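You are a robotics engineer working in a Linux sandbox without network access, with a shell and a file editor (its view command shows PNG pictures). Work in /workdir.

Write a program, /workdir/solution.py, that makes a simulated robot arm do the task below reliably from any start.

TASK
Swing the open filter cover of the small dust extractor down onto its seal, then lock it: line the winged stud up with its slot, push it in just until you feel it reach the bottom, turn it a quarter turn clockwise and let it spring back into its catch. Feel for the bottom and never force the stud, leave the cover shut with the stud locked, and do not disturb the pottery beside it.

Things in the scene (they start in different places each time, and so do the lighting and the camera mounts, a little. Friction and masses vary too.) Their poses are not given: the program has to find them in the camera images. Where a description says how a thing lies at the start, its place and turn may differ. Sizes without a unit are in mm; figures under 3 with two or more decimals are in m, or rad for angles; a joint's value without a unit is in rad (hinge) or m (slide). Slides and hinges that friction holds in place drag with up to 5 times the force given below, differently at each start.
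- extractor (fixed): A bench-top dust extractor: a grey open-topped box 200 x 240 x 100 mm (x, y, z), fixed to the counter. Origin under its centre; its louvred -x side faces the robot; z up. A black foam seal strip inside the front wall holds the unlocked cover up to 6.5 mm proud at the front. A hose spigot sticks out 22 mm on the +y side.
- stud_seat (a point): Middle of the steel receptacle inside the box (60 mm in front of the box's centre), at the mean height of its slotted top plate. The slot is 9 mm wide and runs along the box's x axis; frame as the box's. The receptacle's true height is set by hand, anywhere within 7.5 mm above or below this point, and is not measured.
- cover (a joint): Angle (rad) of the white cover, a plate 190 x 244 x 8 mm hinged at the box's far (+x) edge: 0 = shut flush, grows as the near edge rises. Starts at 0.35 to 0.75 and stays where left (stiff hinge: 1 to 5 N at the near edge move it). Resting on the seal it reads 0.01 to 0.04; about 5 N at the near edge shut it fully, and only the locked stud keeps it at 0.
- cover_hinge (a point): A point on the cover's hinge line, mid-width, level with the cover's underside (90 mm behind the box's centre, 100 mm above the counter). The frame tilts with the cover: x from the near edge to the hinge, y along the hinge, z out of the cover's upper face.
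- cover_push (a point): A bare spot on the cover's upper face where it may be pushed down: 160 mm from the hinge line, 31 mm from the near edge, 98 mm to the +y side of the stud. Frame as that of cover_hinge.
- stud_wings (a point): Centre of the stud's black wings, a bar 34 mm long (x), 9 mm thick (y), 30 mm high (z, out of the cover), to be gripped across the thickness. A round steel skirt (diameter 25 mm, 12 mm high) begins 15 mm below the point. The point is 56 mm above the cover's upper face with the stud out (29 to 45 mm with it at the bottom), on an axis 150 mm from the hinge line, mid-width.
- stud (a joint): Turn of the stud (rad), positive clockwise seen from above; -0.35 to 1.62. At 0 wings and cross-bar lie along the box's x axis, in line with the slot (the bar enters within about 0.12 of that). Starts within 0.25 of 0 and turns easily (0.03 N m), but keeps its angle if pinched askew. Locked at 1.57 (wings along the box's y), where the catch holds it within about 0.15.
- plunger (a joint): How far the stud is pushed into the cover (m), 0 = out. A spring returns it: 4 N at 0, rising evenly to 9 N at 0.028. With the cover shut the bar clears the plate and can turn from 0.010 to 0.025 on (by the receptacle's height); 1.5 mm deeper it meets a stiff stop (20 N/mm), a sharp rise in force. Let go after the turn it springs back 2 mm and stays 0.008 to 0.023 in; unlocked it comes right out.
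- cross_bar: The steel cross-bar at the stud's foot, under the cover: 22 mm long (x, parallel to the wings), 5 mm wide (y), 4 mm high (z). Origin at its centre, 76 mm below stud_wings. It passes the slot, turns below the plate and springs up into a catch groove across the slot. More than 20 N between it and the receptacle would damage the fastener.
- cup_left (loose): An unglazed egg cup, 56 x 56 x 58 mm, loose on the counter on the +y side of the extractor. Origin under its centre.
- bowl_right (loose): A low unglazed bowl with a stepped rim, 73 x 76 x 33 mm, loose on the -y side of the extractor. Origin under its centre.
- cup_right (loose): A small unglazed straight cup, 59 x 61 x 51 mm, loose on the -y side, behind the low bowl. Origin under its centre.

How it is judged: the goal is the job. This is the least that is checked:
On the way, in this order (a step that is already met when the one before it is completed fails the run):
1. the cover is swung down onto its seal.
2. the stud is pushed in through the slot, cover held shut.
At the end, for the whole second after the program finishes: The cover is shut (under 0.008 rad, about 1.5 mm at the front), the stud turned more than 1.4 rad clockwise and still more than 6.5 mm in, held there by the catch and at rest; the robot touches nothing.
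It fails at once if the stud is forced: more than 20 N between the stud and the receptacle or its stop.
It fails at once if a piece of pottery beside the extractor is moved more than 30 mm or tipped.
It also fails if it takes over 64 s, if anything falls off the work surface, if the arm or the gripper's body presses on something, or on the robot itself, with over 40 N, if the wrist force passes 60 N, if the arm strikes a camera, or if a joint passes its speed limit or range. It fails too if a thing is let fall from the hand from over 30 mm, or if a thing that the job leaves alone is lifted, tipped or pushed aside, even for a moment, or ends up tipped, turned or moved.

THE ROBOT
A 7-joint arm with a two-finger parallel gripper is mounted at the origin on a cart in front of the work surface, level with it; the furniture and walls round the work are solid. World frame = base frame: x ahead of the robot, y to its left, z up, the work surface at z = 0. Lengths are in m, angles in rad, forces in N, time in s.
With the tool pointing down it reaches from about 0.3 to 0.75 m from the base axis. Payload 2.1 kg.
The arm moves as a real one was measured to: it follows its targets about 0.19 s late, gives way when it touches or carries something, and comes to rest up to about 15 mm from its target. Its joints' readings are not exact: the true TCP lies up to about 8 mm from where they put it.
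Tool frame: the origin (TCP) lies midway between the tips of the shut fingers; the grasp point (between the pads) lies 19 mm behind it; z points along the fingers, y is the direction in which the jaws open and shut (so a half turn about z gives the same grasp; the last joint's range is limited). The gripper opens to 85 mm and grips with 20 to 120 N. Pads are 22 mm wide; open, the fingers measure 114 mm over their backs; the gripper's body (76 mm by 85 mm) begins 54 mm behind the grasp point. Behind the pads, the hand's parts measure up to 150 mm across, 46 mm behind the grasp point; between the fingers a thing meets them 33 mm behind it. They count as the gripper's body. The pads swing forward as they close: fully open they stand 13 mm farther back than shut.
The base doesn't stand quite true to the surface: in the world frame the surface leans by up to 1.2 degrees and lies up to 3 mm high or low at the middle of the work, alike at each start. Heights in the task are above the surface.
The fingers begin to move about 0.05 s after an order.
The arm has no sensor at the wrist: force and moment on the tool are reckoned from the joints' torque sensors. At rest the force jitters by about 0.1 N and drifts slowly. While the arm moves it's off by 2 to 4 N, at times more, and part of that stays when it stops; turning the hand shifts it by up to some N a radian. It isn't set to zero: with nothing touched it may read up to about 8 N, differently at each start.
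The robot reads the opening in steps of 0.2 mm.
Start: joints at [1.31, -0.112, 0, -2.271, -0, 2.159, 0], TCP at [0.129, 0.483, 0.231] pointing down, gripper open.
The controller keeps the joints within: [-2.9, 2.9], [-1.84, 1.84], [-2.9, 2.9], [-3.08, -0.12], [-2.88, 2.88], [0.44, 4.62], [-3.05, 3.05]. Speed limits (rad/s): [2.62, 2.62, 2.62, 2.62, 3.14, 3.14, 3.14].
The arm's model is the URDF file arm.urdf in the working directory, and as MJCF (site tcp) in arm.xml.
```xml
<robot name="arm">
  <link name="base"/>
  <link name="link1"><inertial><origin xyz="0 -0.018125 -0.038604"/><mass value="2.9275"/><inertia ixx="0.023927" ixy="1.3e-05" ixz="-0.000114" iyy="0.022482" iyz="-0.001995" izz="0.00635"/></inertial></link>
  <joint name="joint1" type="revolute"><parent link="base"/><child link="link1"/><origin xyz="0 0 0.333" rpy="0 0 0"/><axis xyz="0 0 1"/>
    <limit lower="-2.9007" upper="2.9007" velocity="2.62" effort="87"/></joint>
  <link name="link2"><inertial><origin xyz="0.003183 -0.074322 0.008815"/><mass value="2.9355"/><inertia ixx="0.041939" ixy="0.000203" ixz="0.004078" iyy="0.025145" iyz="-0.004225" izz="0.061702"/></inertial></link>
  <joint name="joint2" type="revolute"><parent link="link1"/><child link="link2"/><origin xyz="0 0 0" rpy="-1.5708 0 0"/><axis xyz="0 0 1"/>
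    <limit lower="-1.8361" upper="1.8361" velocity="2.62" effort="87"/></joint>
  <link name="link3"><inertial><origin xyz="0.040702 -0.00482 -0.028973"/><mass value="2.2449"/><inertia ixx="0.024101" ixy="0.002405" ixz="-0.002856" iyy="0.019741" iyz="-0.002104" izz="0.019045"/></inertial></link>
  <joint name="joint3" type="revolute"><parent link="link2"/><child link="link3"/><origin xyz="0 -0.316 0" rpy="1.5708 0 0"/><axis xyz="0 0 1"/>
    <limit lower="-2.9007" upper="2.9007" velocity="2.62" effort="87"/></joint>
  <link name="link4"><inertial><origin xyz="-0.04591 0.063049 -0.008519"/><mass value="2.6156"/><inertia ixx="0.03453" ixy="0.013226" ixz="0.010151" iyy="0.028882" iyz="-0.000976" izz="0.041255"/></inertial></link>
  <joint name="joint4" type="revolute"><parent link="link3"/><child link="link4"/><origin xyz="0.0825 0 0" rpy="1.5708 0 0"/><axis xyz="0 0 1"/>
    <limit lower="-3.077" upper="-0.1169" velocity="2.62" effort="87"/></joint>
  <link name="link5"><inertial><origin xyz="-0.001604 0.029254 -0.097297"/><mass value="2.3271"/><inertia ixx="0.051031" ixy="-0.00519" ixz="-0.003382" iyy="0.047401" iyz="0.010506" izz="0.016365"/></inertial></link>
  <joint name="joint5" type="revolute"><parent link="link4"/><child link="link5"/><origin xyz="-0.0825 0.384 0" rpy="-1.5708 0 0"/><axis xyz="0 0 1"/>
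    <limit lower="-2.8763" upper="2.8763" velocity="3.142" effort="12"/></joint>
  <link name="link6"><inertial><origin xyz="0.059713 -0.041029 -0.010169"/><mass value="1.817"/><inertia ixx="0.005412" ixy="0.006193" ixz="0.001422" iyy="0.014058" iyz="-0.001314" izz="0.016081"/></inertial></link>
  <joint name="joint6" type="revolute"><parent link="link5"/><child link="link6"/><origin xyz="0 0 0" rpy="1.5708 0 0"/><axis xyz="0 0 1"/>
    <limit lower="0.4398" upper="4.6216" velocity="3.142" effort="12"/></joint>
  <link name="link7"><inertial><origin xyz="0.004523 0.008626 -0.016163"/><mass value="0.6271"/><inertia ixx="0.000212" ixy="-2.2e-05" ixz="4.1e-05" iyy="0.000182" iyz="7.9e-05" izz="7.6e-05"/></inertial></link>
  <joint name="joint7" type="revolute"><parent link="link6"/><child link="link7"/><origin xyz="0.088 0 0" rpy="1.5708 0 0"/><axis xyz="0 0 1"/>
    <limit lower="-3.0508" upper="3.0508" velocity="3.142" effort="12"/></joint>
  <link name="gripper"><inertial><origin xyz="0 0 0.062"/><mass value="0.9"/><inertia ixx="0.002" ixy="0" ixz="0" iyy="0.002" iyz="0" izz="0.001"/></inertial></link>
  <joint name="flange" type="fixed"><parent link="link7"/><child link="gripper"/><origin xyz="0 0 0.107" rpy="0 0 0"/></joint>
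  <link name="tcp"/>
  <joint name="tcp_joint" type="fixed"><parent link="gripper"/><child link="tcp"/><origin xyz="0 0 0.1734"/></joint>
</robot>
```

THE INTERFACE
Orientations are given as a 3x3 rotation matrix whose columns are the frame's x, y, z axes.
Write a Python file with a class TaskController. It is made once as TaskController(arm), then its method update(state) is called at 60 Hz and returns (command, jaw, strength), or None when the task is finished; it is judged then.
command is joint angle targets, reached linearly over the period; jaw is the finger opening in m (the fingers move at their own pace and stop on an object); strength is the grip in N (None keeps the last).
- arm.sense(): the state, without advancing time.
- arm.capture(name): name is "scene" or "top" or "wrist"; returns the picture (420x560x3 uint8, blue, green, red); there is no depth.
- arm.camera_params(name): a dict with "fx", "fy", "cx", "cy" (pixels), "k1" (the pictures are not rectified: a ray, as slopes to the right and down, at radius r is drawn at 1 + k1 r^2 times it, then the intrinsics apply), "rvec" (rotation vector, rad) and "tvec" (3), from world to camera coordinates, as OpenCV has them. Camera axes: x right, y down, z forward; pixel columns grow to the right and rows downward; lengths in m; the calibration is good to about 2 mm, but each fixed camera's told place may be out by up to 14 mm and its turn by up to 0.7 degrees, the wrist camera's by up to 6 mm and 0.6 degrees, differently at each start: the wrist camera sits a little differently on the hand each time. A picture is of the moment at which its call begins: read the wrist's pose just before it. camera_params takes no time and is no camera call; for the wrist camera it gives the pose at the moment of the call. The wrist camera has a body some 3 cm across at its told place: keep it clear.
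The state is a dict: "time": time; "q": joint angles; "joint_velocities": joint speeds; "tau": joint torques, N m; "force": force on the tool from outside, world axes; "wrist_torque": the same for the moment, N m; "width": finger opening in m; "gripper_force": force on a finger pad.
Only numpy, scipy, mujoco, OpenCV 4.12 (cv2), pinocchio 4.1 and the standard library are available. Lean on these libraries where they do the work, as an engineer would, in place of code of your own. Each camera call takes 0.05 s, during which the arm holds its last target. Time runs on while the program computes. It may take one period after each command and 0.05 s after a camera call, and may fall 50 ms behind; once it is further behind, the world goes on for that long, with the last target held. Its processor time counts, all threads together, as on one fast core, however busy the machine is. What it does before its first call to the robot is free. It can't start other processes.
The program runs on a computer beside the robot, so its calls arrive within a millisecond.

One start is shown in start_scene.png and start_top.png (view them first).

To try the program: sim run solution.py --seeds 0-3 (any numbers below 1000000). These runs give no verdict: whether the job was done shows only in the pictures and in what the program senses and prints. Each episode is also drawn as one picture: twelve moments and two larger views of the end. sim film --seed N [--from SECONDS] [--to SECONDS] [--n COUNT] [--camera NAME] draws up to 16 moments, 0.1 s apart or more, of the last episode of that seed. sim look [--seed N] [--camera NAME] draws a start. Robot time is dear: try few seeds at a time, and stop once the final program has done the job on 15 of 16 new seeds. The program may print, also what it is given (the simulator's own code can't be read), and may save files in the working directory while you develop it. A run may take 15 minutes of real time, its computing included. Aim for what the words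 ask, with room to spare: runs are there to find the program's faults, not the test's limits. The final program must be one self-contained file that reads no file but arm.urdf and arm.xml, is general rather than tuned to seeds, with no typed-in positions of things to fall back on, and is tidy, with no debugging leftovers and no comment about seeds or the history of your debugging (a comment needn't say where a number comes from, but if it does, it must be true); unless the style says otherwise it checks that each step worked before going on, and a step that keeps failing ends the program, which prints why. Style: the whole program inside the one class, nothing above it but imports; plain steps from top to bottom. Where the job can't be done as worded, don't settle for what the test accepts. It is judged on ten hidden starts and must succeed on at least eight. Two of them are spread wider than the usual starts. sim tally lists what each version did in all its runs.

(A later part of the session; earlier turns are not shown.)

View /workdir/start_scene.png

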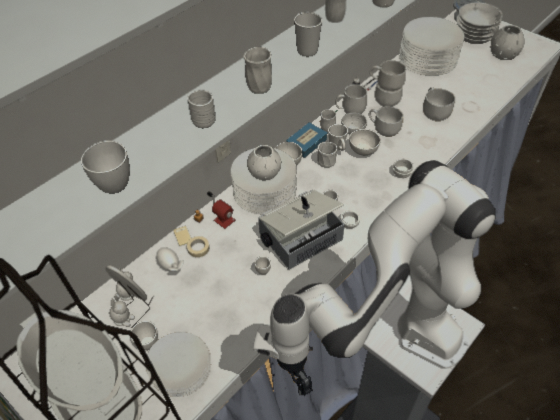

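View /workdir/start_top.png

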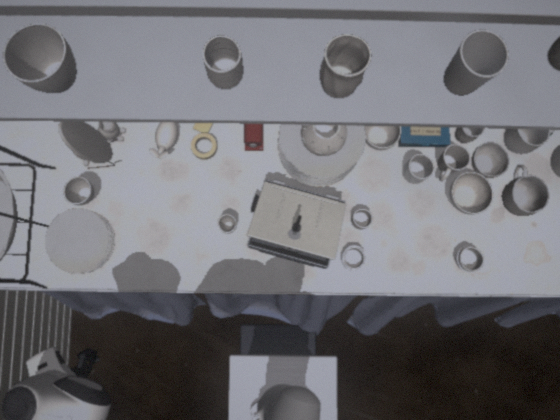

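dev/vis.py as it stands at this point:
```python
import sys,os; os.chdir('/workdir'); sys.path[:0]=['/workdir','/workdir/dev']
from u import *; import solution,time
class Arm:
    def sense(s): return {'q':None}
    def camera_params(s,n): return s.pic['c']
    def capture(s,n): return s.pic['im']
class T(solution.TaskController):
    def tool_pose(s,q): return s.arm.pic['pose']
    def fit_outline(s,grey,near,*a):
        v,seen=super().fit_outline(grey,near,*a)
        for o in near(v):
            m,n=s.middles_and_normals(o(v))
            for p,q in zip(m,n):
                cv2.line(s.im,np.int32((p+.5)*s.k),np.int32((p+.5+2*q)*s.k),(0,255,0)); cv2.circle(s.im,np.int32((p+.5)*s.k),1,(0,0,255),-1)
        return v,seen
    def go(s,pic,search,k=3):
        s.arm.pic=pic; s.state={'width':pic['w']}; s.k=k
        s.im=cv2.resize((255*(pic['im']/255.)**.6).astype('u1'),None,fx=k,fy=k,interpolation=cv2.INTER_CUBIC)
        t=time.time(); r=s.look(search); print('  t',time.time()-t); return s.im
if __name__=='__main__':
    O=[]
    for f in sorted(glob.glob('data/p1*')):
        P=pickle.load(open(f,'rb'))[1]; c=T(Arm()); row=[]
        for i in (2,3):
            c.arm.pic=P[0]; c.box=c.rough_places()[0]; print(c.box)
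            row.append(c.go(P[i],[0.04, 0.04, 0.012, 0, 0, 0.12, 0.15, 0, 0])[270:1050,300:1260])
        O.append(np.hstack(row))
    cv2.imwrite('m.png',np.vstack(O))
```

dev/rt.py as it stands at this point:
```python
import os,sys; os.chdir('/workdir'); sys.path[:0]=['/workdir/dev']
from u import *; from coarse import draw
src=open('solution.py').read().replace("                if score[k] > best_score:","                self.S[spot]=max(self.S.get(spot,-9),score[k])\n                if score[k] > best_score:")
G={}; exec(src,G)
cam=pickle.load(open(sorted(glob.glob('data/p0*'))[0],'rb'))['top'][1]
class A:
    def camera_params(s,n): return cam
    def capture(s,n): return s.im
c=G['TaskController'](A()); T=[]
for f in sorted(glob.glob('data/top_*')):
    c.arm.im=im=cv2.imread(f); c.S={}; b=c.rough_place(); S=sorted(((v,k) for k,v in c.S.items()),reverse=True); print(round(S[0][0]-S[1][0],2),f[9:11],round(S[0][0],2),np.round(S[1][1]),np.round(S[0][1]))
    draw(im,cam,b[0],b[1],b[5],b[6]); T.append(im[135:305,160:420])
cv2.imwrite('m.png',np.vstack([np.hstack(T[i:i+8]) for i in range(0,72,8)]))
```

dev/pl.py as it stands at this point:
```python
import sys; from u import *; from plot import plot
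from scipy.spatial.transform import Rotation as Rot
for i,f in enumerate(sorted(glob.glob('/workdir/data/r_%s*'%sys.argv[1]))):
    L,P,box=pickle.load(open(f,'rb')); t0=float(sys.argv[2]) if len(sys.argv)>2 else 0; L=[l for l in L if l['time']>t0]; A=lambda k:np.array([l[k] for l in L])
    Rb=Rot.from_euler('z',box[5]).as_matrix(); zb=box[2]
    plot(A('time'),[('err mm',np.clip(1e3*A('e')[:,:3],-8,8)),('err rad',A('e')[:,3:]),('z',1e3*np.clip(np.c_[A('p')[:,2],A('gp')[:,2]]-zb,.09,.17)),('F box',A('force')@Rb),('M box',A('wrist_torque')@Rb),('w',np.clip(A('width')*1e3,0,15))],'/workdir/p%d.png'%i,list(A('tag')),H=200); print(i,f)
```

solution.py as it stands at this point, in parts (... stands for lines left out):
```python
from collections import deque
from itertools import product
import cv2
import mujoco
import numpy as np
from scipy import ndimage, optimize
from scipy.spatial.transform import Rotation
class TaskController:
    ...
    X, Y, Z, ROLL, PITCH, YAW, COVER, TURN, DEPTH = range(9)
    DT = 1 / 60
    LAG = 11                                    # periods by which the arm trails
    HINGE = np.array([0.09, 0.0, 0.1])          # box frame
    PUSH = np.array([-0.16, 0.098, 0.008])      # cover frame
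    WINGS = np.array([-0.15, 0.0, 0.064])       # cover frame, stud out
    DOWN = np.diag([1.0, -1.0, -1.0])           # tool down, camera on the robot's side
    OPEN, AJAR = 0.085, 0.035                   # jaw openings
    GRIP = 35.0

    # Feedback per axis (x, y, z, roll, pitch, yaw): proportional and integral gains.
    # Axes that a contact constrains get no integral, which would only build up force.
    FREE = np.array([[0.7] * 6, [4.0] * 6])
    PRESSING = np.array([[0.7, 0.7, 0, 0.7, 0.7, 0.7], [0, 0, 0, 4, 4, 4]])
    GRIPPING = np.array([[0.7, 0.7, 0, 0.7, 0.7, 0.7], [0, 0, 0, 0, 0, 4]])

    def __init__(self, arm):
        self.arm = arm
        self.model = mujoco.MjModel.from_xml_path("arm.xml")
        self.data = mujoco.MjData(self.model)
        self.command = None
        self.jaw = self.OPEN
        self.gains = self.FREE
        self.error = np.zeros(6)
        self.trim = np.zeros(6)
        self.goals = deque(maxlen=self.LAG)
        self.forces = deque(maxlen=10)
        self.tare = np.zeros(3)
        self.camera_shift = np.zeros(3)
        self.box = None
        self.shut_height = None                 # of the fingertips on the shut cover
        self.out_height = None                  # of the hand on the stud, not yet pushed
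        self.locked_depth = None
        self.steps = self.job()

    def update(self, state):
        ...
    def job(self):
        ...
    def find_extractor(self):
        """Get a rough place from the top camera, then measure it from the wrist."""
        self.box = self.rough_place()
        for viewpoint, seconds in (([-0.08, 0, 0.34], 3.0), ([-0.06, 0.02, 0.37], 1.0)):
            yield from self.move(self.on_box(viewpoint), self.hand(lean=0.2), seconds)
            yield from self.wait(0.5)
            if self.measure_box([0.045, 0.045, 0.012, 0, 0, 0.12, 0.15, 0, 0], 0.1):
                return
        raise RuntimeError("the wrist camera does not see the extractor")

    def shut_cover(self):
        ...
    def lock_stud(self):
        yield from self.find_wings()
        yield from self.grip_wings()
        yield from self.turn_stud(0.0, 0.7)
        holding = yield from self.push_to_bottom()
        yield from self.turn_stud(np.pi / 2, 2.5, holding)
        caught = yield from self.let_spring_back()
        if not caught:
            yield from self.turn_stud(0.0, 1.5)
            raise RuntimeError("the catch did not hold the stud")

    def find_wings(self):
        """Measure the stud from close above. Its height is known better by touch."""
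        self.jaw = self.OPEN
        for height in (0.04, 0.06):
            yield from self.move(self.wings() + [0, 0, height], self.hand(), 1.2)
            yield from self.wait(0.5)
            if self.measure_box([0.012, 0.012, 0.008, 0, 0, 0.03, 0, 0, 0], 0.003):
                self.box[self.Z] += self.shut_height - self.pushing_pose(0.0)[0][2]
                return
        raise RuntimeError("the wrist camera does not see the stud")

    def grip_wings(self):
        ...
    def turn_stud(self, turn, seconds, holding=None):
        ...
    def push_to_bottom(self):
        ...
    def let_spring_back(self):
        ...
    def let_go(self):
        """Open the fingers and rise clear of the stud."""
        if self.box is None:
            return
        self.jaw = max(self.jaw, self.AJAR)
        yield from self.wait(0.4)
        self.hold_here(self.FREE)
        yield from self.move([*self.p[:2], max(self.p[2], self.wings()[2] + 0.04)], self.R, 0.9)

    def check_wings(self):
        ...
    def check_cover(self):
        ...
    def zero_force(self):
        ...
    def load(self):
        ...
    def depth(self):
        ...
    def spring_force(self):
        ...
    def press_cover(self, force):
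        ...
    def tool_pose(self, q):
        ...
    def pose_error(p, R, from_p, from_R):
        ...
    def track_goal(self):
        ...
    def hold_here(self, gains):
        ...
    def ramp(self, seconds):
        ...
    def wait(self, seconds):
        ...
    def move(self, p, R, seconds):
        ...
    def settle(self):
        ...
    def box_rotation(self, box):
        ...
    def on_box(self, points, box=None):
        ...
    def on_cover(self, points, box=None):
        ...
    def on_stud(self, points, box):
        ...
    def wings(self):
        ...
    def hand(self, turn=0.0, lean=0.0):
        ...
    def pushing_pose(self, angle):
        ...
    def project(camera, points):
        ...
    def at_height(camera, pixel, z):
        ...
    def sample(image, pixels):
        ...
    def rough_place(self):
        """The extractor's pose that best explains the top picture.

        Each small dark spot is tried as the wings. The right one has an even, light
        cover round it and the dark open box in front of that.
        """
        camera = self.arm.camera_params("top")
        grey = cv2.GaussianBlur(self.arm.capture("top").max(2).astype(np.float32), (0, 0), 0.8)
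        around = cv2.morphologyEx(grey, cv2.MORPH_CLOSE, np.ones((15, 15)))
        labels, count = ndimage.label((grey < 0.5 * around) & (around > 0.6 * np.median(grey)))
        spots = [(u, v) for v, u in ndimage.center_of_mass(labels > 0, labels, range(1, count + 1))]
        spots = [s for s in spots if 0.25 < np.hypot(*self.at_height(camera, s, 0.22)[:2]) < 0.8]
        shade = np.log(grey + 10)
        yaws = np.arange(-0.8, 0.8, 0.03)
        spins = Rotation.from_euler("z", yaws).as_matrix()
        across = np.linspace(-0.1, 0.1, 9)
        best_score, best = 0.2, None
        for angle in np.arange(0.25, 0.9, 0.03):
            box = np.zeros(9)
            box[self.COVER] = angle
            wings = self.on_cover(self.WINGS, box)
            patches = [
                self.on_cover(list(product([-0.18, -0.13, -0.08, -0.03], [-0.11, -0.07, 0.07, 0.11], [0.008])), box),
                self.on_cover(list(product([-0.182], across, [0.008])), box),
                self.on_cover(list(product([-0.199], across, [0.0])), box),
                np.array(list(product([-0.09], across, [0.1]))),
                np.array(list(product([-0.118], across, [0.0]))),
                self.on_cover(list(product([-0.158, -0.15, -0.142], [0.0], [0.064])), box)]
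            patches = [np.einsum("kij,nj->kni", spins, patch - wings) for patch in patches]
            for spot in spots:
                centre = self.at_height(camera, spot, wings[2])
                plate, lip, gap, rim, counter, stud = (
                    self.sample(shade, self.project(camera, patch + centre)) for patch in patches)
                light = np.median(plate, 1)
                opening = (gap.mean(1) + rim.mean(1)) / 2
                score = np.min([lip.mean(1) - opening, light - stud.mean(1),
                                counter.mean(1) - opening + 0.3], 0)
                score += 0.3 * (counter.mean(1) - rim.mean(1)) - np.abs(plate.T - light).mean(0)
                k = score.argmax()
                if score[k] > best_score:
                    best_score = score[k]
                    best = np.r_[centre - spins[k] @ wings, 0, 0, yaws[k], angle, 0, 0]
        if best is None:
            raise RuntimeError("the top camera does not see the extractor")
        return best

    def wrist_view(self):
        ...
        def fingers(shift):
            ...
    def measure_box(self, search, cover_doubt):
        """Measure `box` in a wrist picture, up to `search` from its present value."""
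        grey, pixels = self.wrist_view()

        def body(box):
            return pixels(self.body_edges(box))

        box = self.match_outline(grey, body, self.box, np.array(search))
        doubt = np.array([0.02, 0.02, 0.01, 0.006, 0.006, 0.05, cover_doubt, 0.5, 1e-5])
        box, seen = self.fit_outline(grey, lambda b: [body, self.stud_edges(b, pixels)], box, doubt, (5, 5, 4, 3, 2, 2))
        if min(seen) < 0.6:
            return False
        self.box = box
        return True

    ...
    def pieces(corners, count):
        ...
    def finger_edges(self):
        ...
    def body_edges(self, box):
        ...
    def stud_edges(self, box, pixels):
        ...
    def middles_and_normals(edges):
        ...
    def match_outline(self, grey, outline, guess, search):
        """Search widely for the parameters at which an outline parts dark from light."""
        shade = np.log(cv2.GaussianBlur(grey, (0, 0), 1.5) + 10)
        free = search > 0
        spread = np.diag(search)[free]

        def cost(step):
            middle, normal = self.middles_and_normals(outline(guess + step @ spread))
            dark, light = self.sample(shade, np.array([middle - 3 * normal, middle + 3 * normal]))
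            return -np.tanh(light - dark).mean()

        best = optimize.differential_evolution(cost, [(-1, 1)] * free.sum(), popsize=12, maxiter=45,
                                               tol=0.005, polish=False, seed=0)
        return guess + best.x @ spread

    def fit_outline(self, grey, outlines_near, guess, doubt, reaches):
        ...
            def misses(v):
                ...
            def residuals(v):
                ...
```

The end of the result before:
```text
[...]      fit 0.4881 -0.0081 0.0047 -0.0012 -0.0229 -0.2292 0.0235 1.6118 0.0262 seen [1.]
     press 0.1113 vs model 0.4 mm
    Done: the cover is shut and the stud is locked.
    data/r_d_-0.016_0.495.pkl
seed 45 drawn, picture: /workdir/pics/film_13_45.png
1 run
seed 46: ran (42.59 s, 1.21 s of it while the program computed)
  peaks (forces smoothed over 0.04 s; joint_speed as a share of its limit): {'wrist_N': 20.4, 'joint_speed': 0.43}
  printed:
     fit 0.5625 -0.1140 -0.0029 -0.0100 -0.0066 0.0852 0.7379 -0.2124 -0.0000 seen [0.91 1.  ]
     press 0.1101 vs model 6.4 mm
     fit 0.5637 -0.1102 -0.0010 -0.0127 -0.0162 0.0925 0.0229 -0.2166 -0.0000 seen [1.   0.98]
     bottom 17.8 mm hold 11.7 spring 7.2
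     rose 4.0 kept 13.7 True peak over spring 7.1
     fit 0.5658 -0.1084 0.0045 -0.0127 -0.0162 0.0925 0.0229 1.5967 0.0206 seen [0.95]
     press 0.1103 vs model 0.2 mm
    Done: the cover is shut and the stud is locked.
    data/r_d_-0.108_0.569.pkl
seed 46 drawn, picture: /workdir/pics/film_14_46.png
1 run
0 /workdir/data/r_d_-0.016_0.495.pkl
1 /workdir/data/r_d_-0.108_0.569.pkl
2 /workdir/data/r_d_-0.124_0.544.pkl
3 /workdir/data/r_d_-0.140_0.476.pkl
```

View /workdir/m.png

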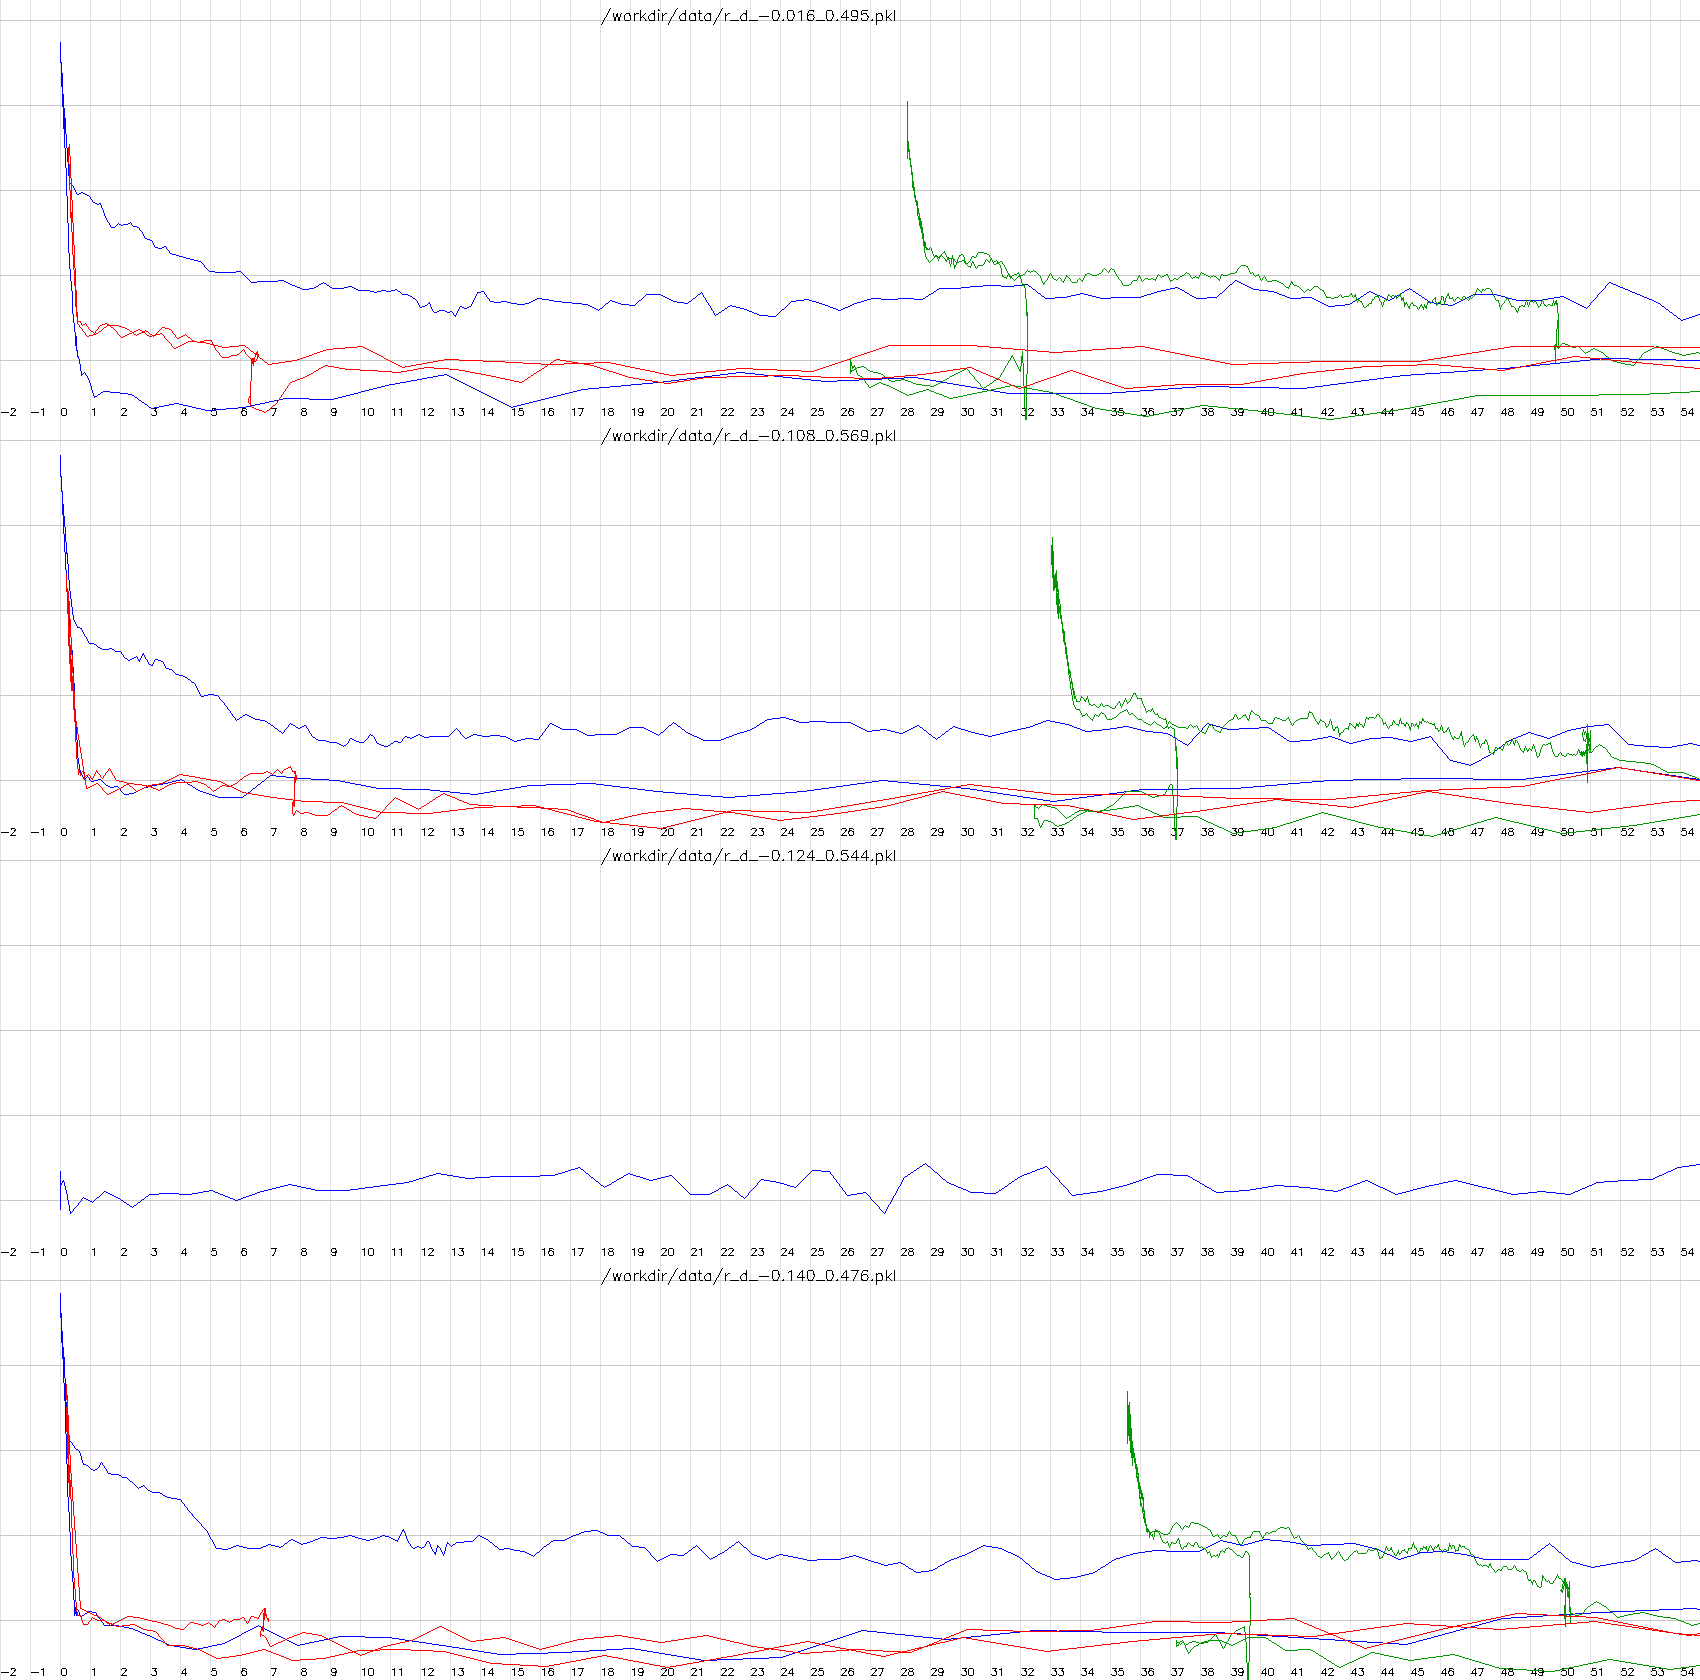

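```bash
cd /workdir; python3 - <<'E'
s=open('solution.py').read()
s=s.replace("""        box = self.match_outline(grey, body, self.box, np.array(search))
""","""        stud = self.stud_edges(self.box, pixels)
        box = self.match_outline(grey, lambda b: np.concatenate([body(b), stud(b)[::2]]), self.box, np.array(search))
""")
s=s.replace("""                opening = (gap.mean(1) + rim.mean(1)) / 2
""","""                opening = np.quantile((gap + rim) / 2, 0.75, axis=1)
""")
s=s.replace("""        self.jaw = max(self.jaw, self.AJAR)
        yield from self.wait(0.4)""","""        self.jaw = self.OPEN
        yield from self.wait(0.4)""").replace("""        self.jaw = self.OPEN
        yield from self.wait(0.6)
        grey""","""        yield from self.wait(0.5)
        grey""").replace("""touch.\"\"\"
        self.jaw = self.OPEN
""","""touch.\"\"\"
        self.jaw = self.OPEN
""")
open('solution.py','w').write(s)
E
cat > dev/re.py <<'E'
E
rm dev/re.py; cat > dev/refit.py <<'E'
from vis import *
O=[];O2=[]
for f in sorted(sum([glob.glob('data/r_%s*'%k) for k in sys.argv[1]],[])):
    L,P,box=pickle.load(open(f,'rb')); c=T(Arm()); print(f)
    c.arm.pic=P[0]; g=c.rough_place()
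    for i,p in enumerate(P[1:3]):
        c.arm.pic=p; c.state={'width':p['w']}; c.k=k=5; c.box=p['box'].copy()
        c.im=cv2.resize((255*(p['im']/255.)**.55).astype('u1'),None,fx=k,fy=k,interpolation=cv2.INTER_CUBIC)
        A=c.box[6]>.1; S=[]; fo=c.fit_outline
        def spy(*a):
            r=T.fit_outline(c,*a); S.append(r); return r
        c.fit_outline=spy; t=time.time()
        ok=c.measure_box([0.045, 0.045, 0.012, 0, 0, 0.12, 0.15, 0, 0] if A else [0.012, 0.012, 0.008, 0, 0, 0.03, 0, 0, 0],.1 if A else .003); del c.fit_outline
        print('  ',ok,S[-1][0][:8],np.round(S[-1][1],2),'%.2fs'%(time.time()-t))
        if i==0: O.append(cv2.resize(c.im[300:1600,500:2300],(600,433),interpolation=cv2.INTER_AREA))
        else: O2.append(c.im[850:1400,1150:1550])
while len(O)%4: O.append(0*O[0]); O2.append(0*O2[0])
cv2.imwrite('m.png',np.vstack([np.hstack(O[i:i+4]) for i in range(0,len(O),4)])); cv2.imwrite('p0.png',np.vstack([np.hstack(O2[i:i+4]) for i in range(0,len(O),4)]))
E
python3 dev/rt.py | sort -n | head -6; cd dev; OMP_NUM_THREADS=1 python3 refit.py cd
```

View /workdir/m.png

View /workdir/p0.png

```text
0.37 15 0.85 [256. 262.] [222. 225.]
0.37 45 0.83 [243. 222.] [286. 240.]
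0.38 38 0.91 [266. 267.] [348. 239.]
0.43 68 0.69 [248. 270.] [290. 237.]
0.5 13 0.67 [ 36. 249.] [235. 250.]
0.55 26 0.98 [235. 265.] [313. 232.]
data/r_c_+0.148_0.466.pkl
   True [ 0.4612  0.1357  0.0037  0.0041 -0.0161 -0.1226  0.3758  0.2177] [1. 1.] 0.77s
   True [ 0.4582  0.1387  0.0034  0.0064 -0.0246 -0.1166  0.024   0.2057] [0.95 1.  ] 0.39s
data/r_c_+0.178_0.509.pkl
   True [ 0.5225  0.1646  0.002   0.0013 -0.0241 -0.1026  0.5843 -0.1988] [0.94 1.  ] 0.73s
   True [ 0.5172  0.1674  0.001  -0.0032 -0.0348 -0.0944  0.0233 -0.1771] [1. 1.] 0.41s
data/r_c_-0.020_0.557.pkl
   True [ 0.5624 -0.0455 -0.0022 -0.0096 -0.0132  0.2237  0.6184  0.0428] [0.82 1.  ] 0.92s
   True [ 0.5613 -0.0418 -0.0015 -0.0129 -0.0193  0.2316  0.0226 -0.0098] [1.   0.98] 0.41s
data/r_d_-0.016_0.495.pkl
   True [ 0.4876 -0.0113 -0.0002 -0.0008 -0.0095 -0.2382  0.6313 -0.0078] [0.98 0.96] 0.72s
   True [ 0.486  -0.0075 -0.0022 -0.0018 -0.0237 -0.229   0.0235 -0.0429] [0.91 1.  ] 0.45s
data/r_d_-0.108_0.569.pkl
   True [ 0.5626 -0.1139 -0.0028 -0.0098 -0.0071  0.0858  0.738  -0.2109] [0.9 1. ] 0.96s
   True [ 0.5637 -0.1102 -0.0009 -0.0128 -0.0162  0.0932  0.0228 -0.2151] [1.   0.98] 0.42s
data/r_d_-0.124_0.544.pkl
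   True [ 0.5341 -0.139  -0.0001 -0.0076 -0.0166  0.0073  0.4084  0.1803] [0.96 0.94] 0.79s
   False [ 0.5347 -0.1408 -0.0012 -0.0144 -0.0121  0.008   0.2675  0.1899] [0.94 0.43] 0.77s
data/r_d_-0.140_0.476.pkl
   True [ 0.4654 -0.1599 -0.0018 -0.008  -0.0063 -0.0421  0.7261 -0.2242] [0.95 1.  ] 0.81s
   True [ 0.4662 -0.1557 -0.0035 -0.0089 -0.0188 -0.0359  0.0225 -0.229 ] [1. 1.] 0.42s
```

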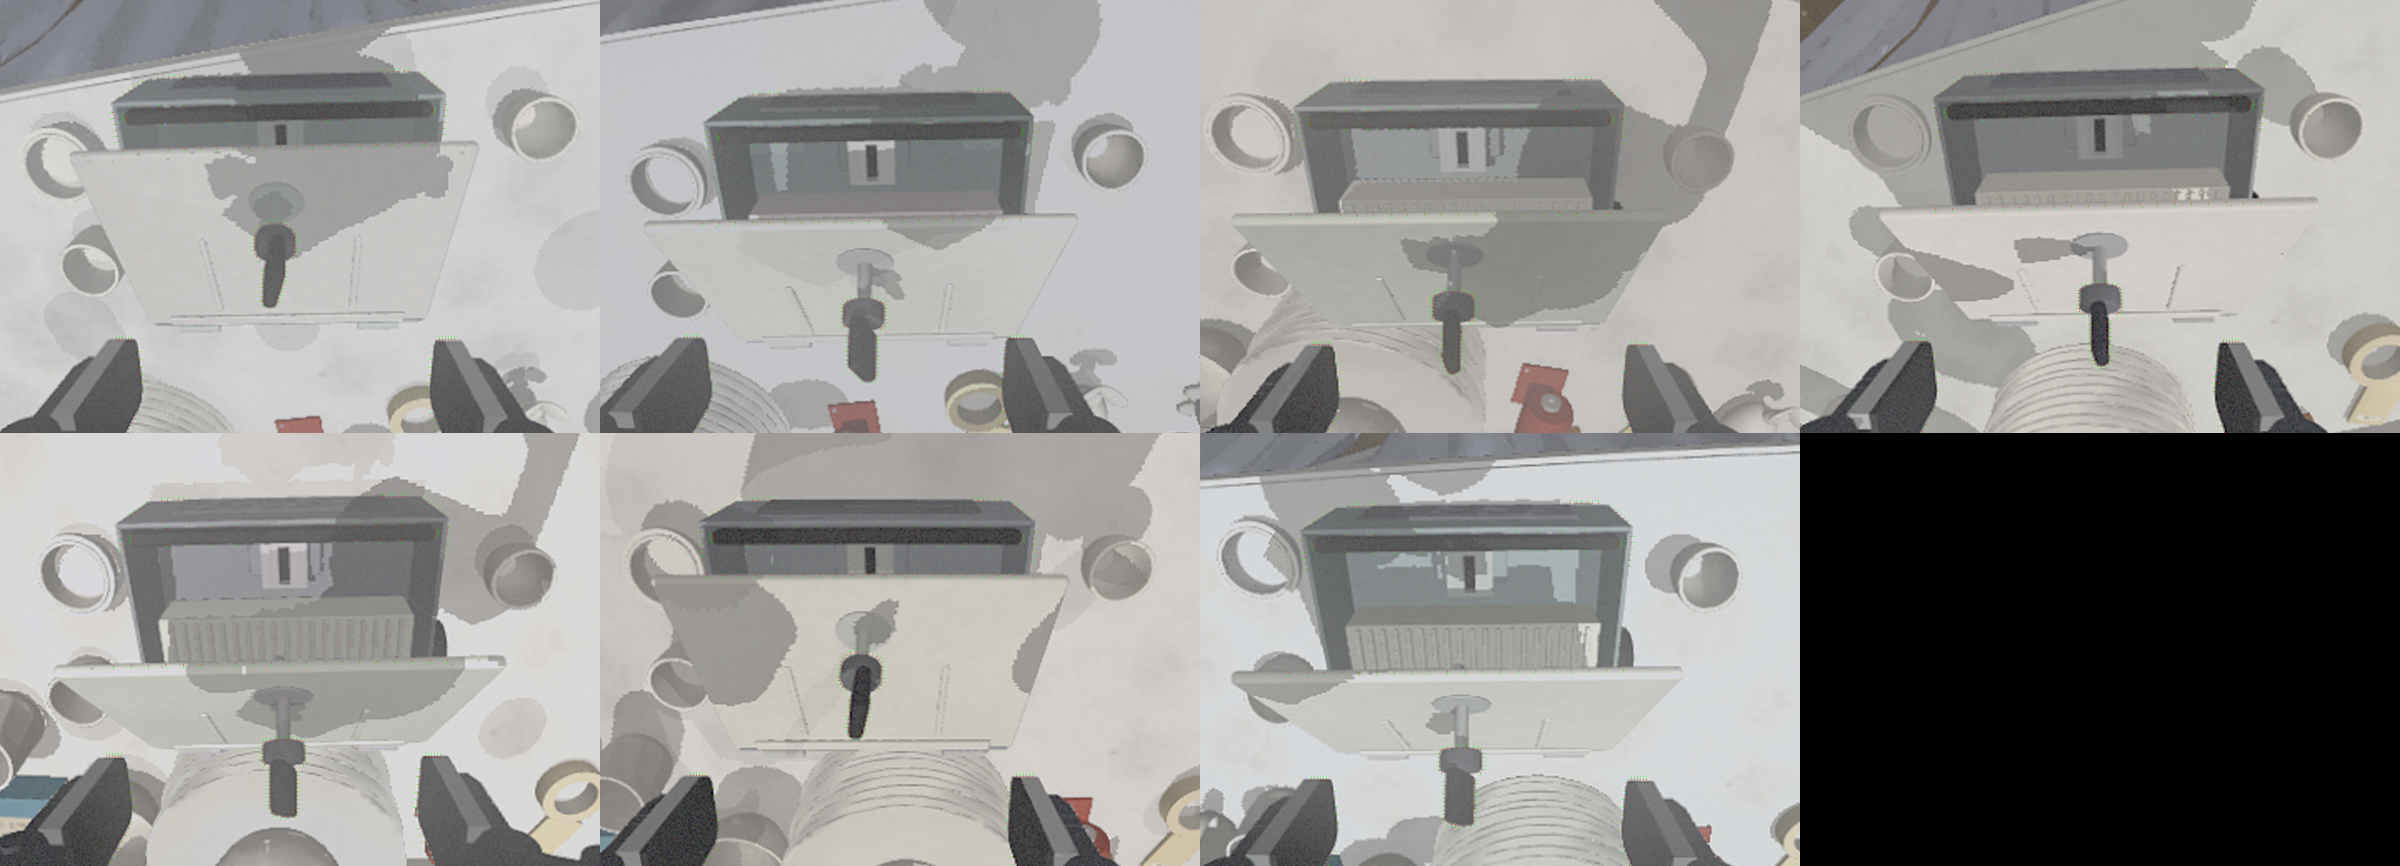

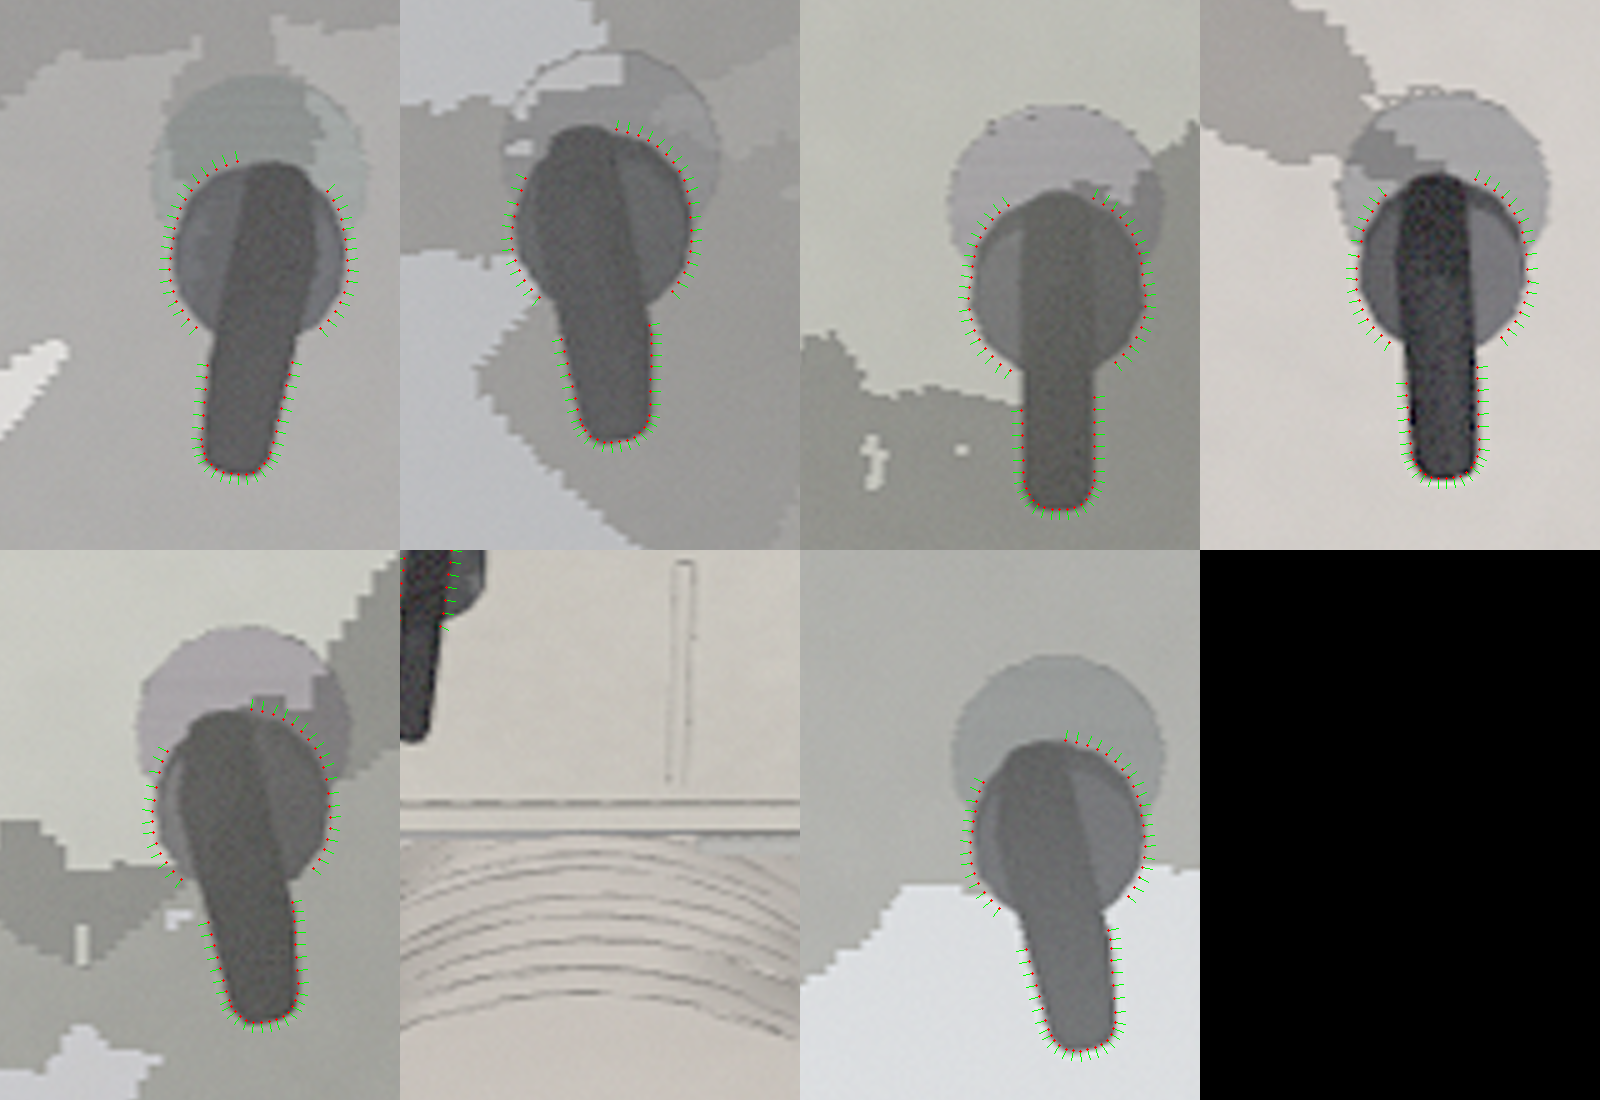

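```bash
cd /workdir; python3 - <<'E'
s=open('solution.py').read()
s=s.replace("""        box = self.match_outline(grey, lambda b: np.concatenate([body(b), stud(b)[::2]]), self.box, np.array(search))
""","""
        def whole(box):
            return np.concatenate([body(box), stud(box)[::2]])

        box = self.match_outline(grey, whole, self.box, np.array(search))
""")
s=s.replace("""        return guess + best.x @ spread
""","""        step = best.x
        # One parameter may have settled on a look-alike edge: scan each in turn.
        for axis in np.eye(len(step)):
            step = min((step + d * axis for d in np.linspace(-2, 2, 81)), key=cost)
        return guess + step @ spread
""")
s=s.replace("np.arange(0.25, 0.9, 0.03)","np.arange(0.31, 0.86, 0.03)")
s=s.replace("self.turn_stud(np.pi / 2, 2.5, holding)","self.turn_stud(self.LOCKED, 2.5, holding)")
s=s.replace("    GRIP = 35.0\n","    GRIP = 35.0\n    LOCKED = 1.555                              # a quarter turn, just short of the end stop\n")
open('solution.py','w').write(s)
E
cat > dev/stress.py <<'E'
from vis import *
from multiprocessing import Pool
def one(f):
    L,P,box=pickle.load(open(f,'rb')); c=solution.TaskController(Arm()); c.tool_pose=lambda q:c.arm.pic['pose']; rng=np.random.default_rng(1); out=f+'\n'
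    for p in P[1:3]:
        c.arm.pic=p; c.state={'width':p['w']}; c.box=p['box'].copy(); A=c.box[6]>.1
        arg=([0.045, 0.045, 0.012, 0, 0, 0.12, 0.15, 0, 0],.1) if A else ([0.012, 0.012, 0.008, 0, 0, 0.03, 0, 0, 0],.003)
        t=time.time(); ok=c.measure_box(*arg); t=time.time()-t; ref=c.box.copy(); w=c.wings(); E=[]; bad=0
        for k in range(int(sys.argv[2])):
            g=p['box'].copy()
            if A: g[[0,1,5,6]]=ref[[0,1,5,6]]+rng.uniform(-1,1,4)*[.035,.035,.08,.14]
            else: g[[0,1,2,5,7]]=ref[[0,1,2,5,7]]+rng.uniform(-1,1,5)*[.008,.008,.004,.015,.2]
            c.box=g; c.camera_shift=np.zeros(3)
            if c.measure_box(*arg): E.append(np.r_[1e3*(c.wings()-w),(c.box-ref)[5:8]])
            else: bad+=1
        out+='  %s %s %.1fs rejected %d maxdev %s\n'%('A' if A else 'B',ok,t,bad,np.abs(E).max(0).round(3))
    return out
with Pool(4) as p: print(''.join(p.map(one,sorted(sum([glob.glob('data/r_%s*'%k) for k in sys.argv[1]],[])))))
E
cd dev; OMP_NUM_THREADS=1 python3 stress.py cd 20; python3 rt.py | sort -n | head -4
```

```text
data/r_c_+0.148_0.466.pkl
  A True 1.0s rejected 0 maxdev [0.053 0.023 0.117 0.    0.001 0.003]
  B True 0.5s rejected 0 maxdev [0.162 0.059 0.249 0.    0.    0.004]
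data/r_c_+0.178_0.509.pkl
  A True 1.0s rejected 0 maxdev [0.123 0.027 0.192 0.001 0.001 0.001]
  B True 0.5s rejected 0 maxdev [0.055 0.031 0.203 0.001 0.    0.003]
data/r_c_-0.020_0.557.pkl
  A True 1.1s rejected 0 maxdev [0.143 0.015 0.226 0.    0.001 0.003]
  B True 0.5s rejected 0 maxdev [0.044 0.037 0.115 0.    0.    0.002]
data/r_d_-0.016_0.495.pkl
  A True 1.0s rejected 0 maxdev [0.033 0.03  0.067 0.    0.    0.004]
  B True 0.5s rejected 0 maxdev [0.146 0.073 0.309 0.    0.    0.005]
data/r_d_-0.108_0.569.pkl
  A True 1.1s rejected 0 maxdev [0.113 0.012 0.121 0.001 0.    0.002]
  B True 0.5s rejected 0 maxdev [0.121 0.024 0.115 0.    0.    0.003]
data/r_d_-0.124_0.544.pkl
  A True 0.9s rejected 0 maxdev [0.055 0.039 0.155 0.    0.    0.003]
  A True 0.9s rejected 0 maxdev [0.098 0.042 0.296 0.    0.001 0.004]
data/r_d_-0.140_0.476.pkl
  A True 1.0s rejected 0 maxdev [0.082 0.031 0.13  0.    0.001 0.001]
  B True 0.5s rejected 0 maxdev [0.055 0.03  0.122 0.    0.    0.002]

0.37 15 0.85 [256. 262.] [222. 225.]
0.37 45 0.83 [243. 222.] [286. 240.]
0.38 38 0.91 [266. 267.] [348. 239.]
0.43 68 0.69 [248. 270.] [290. 237.]
```

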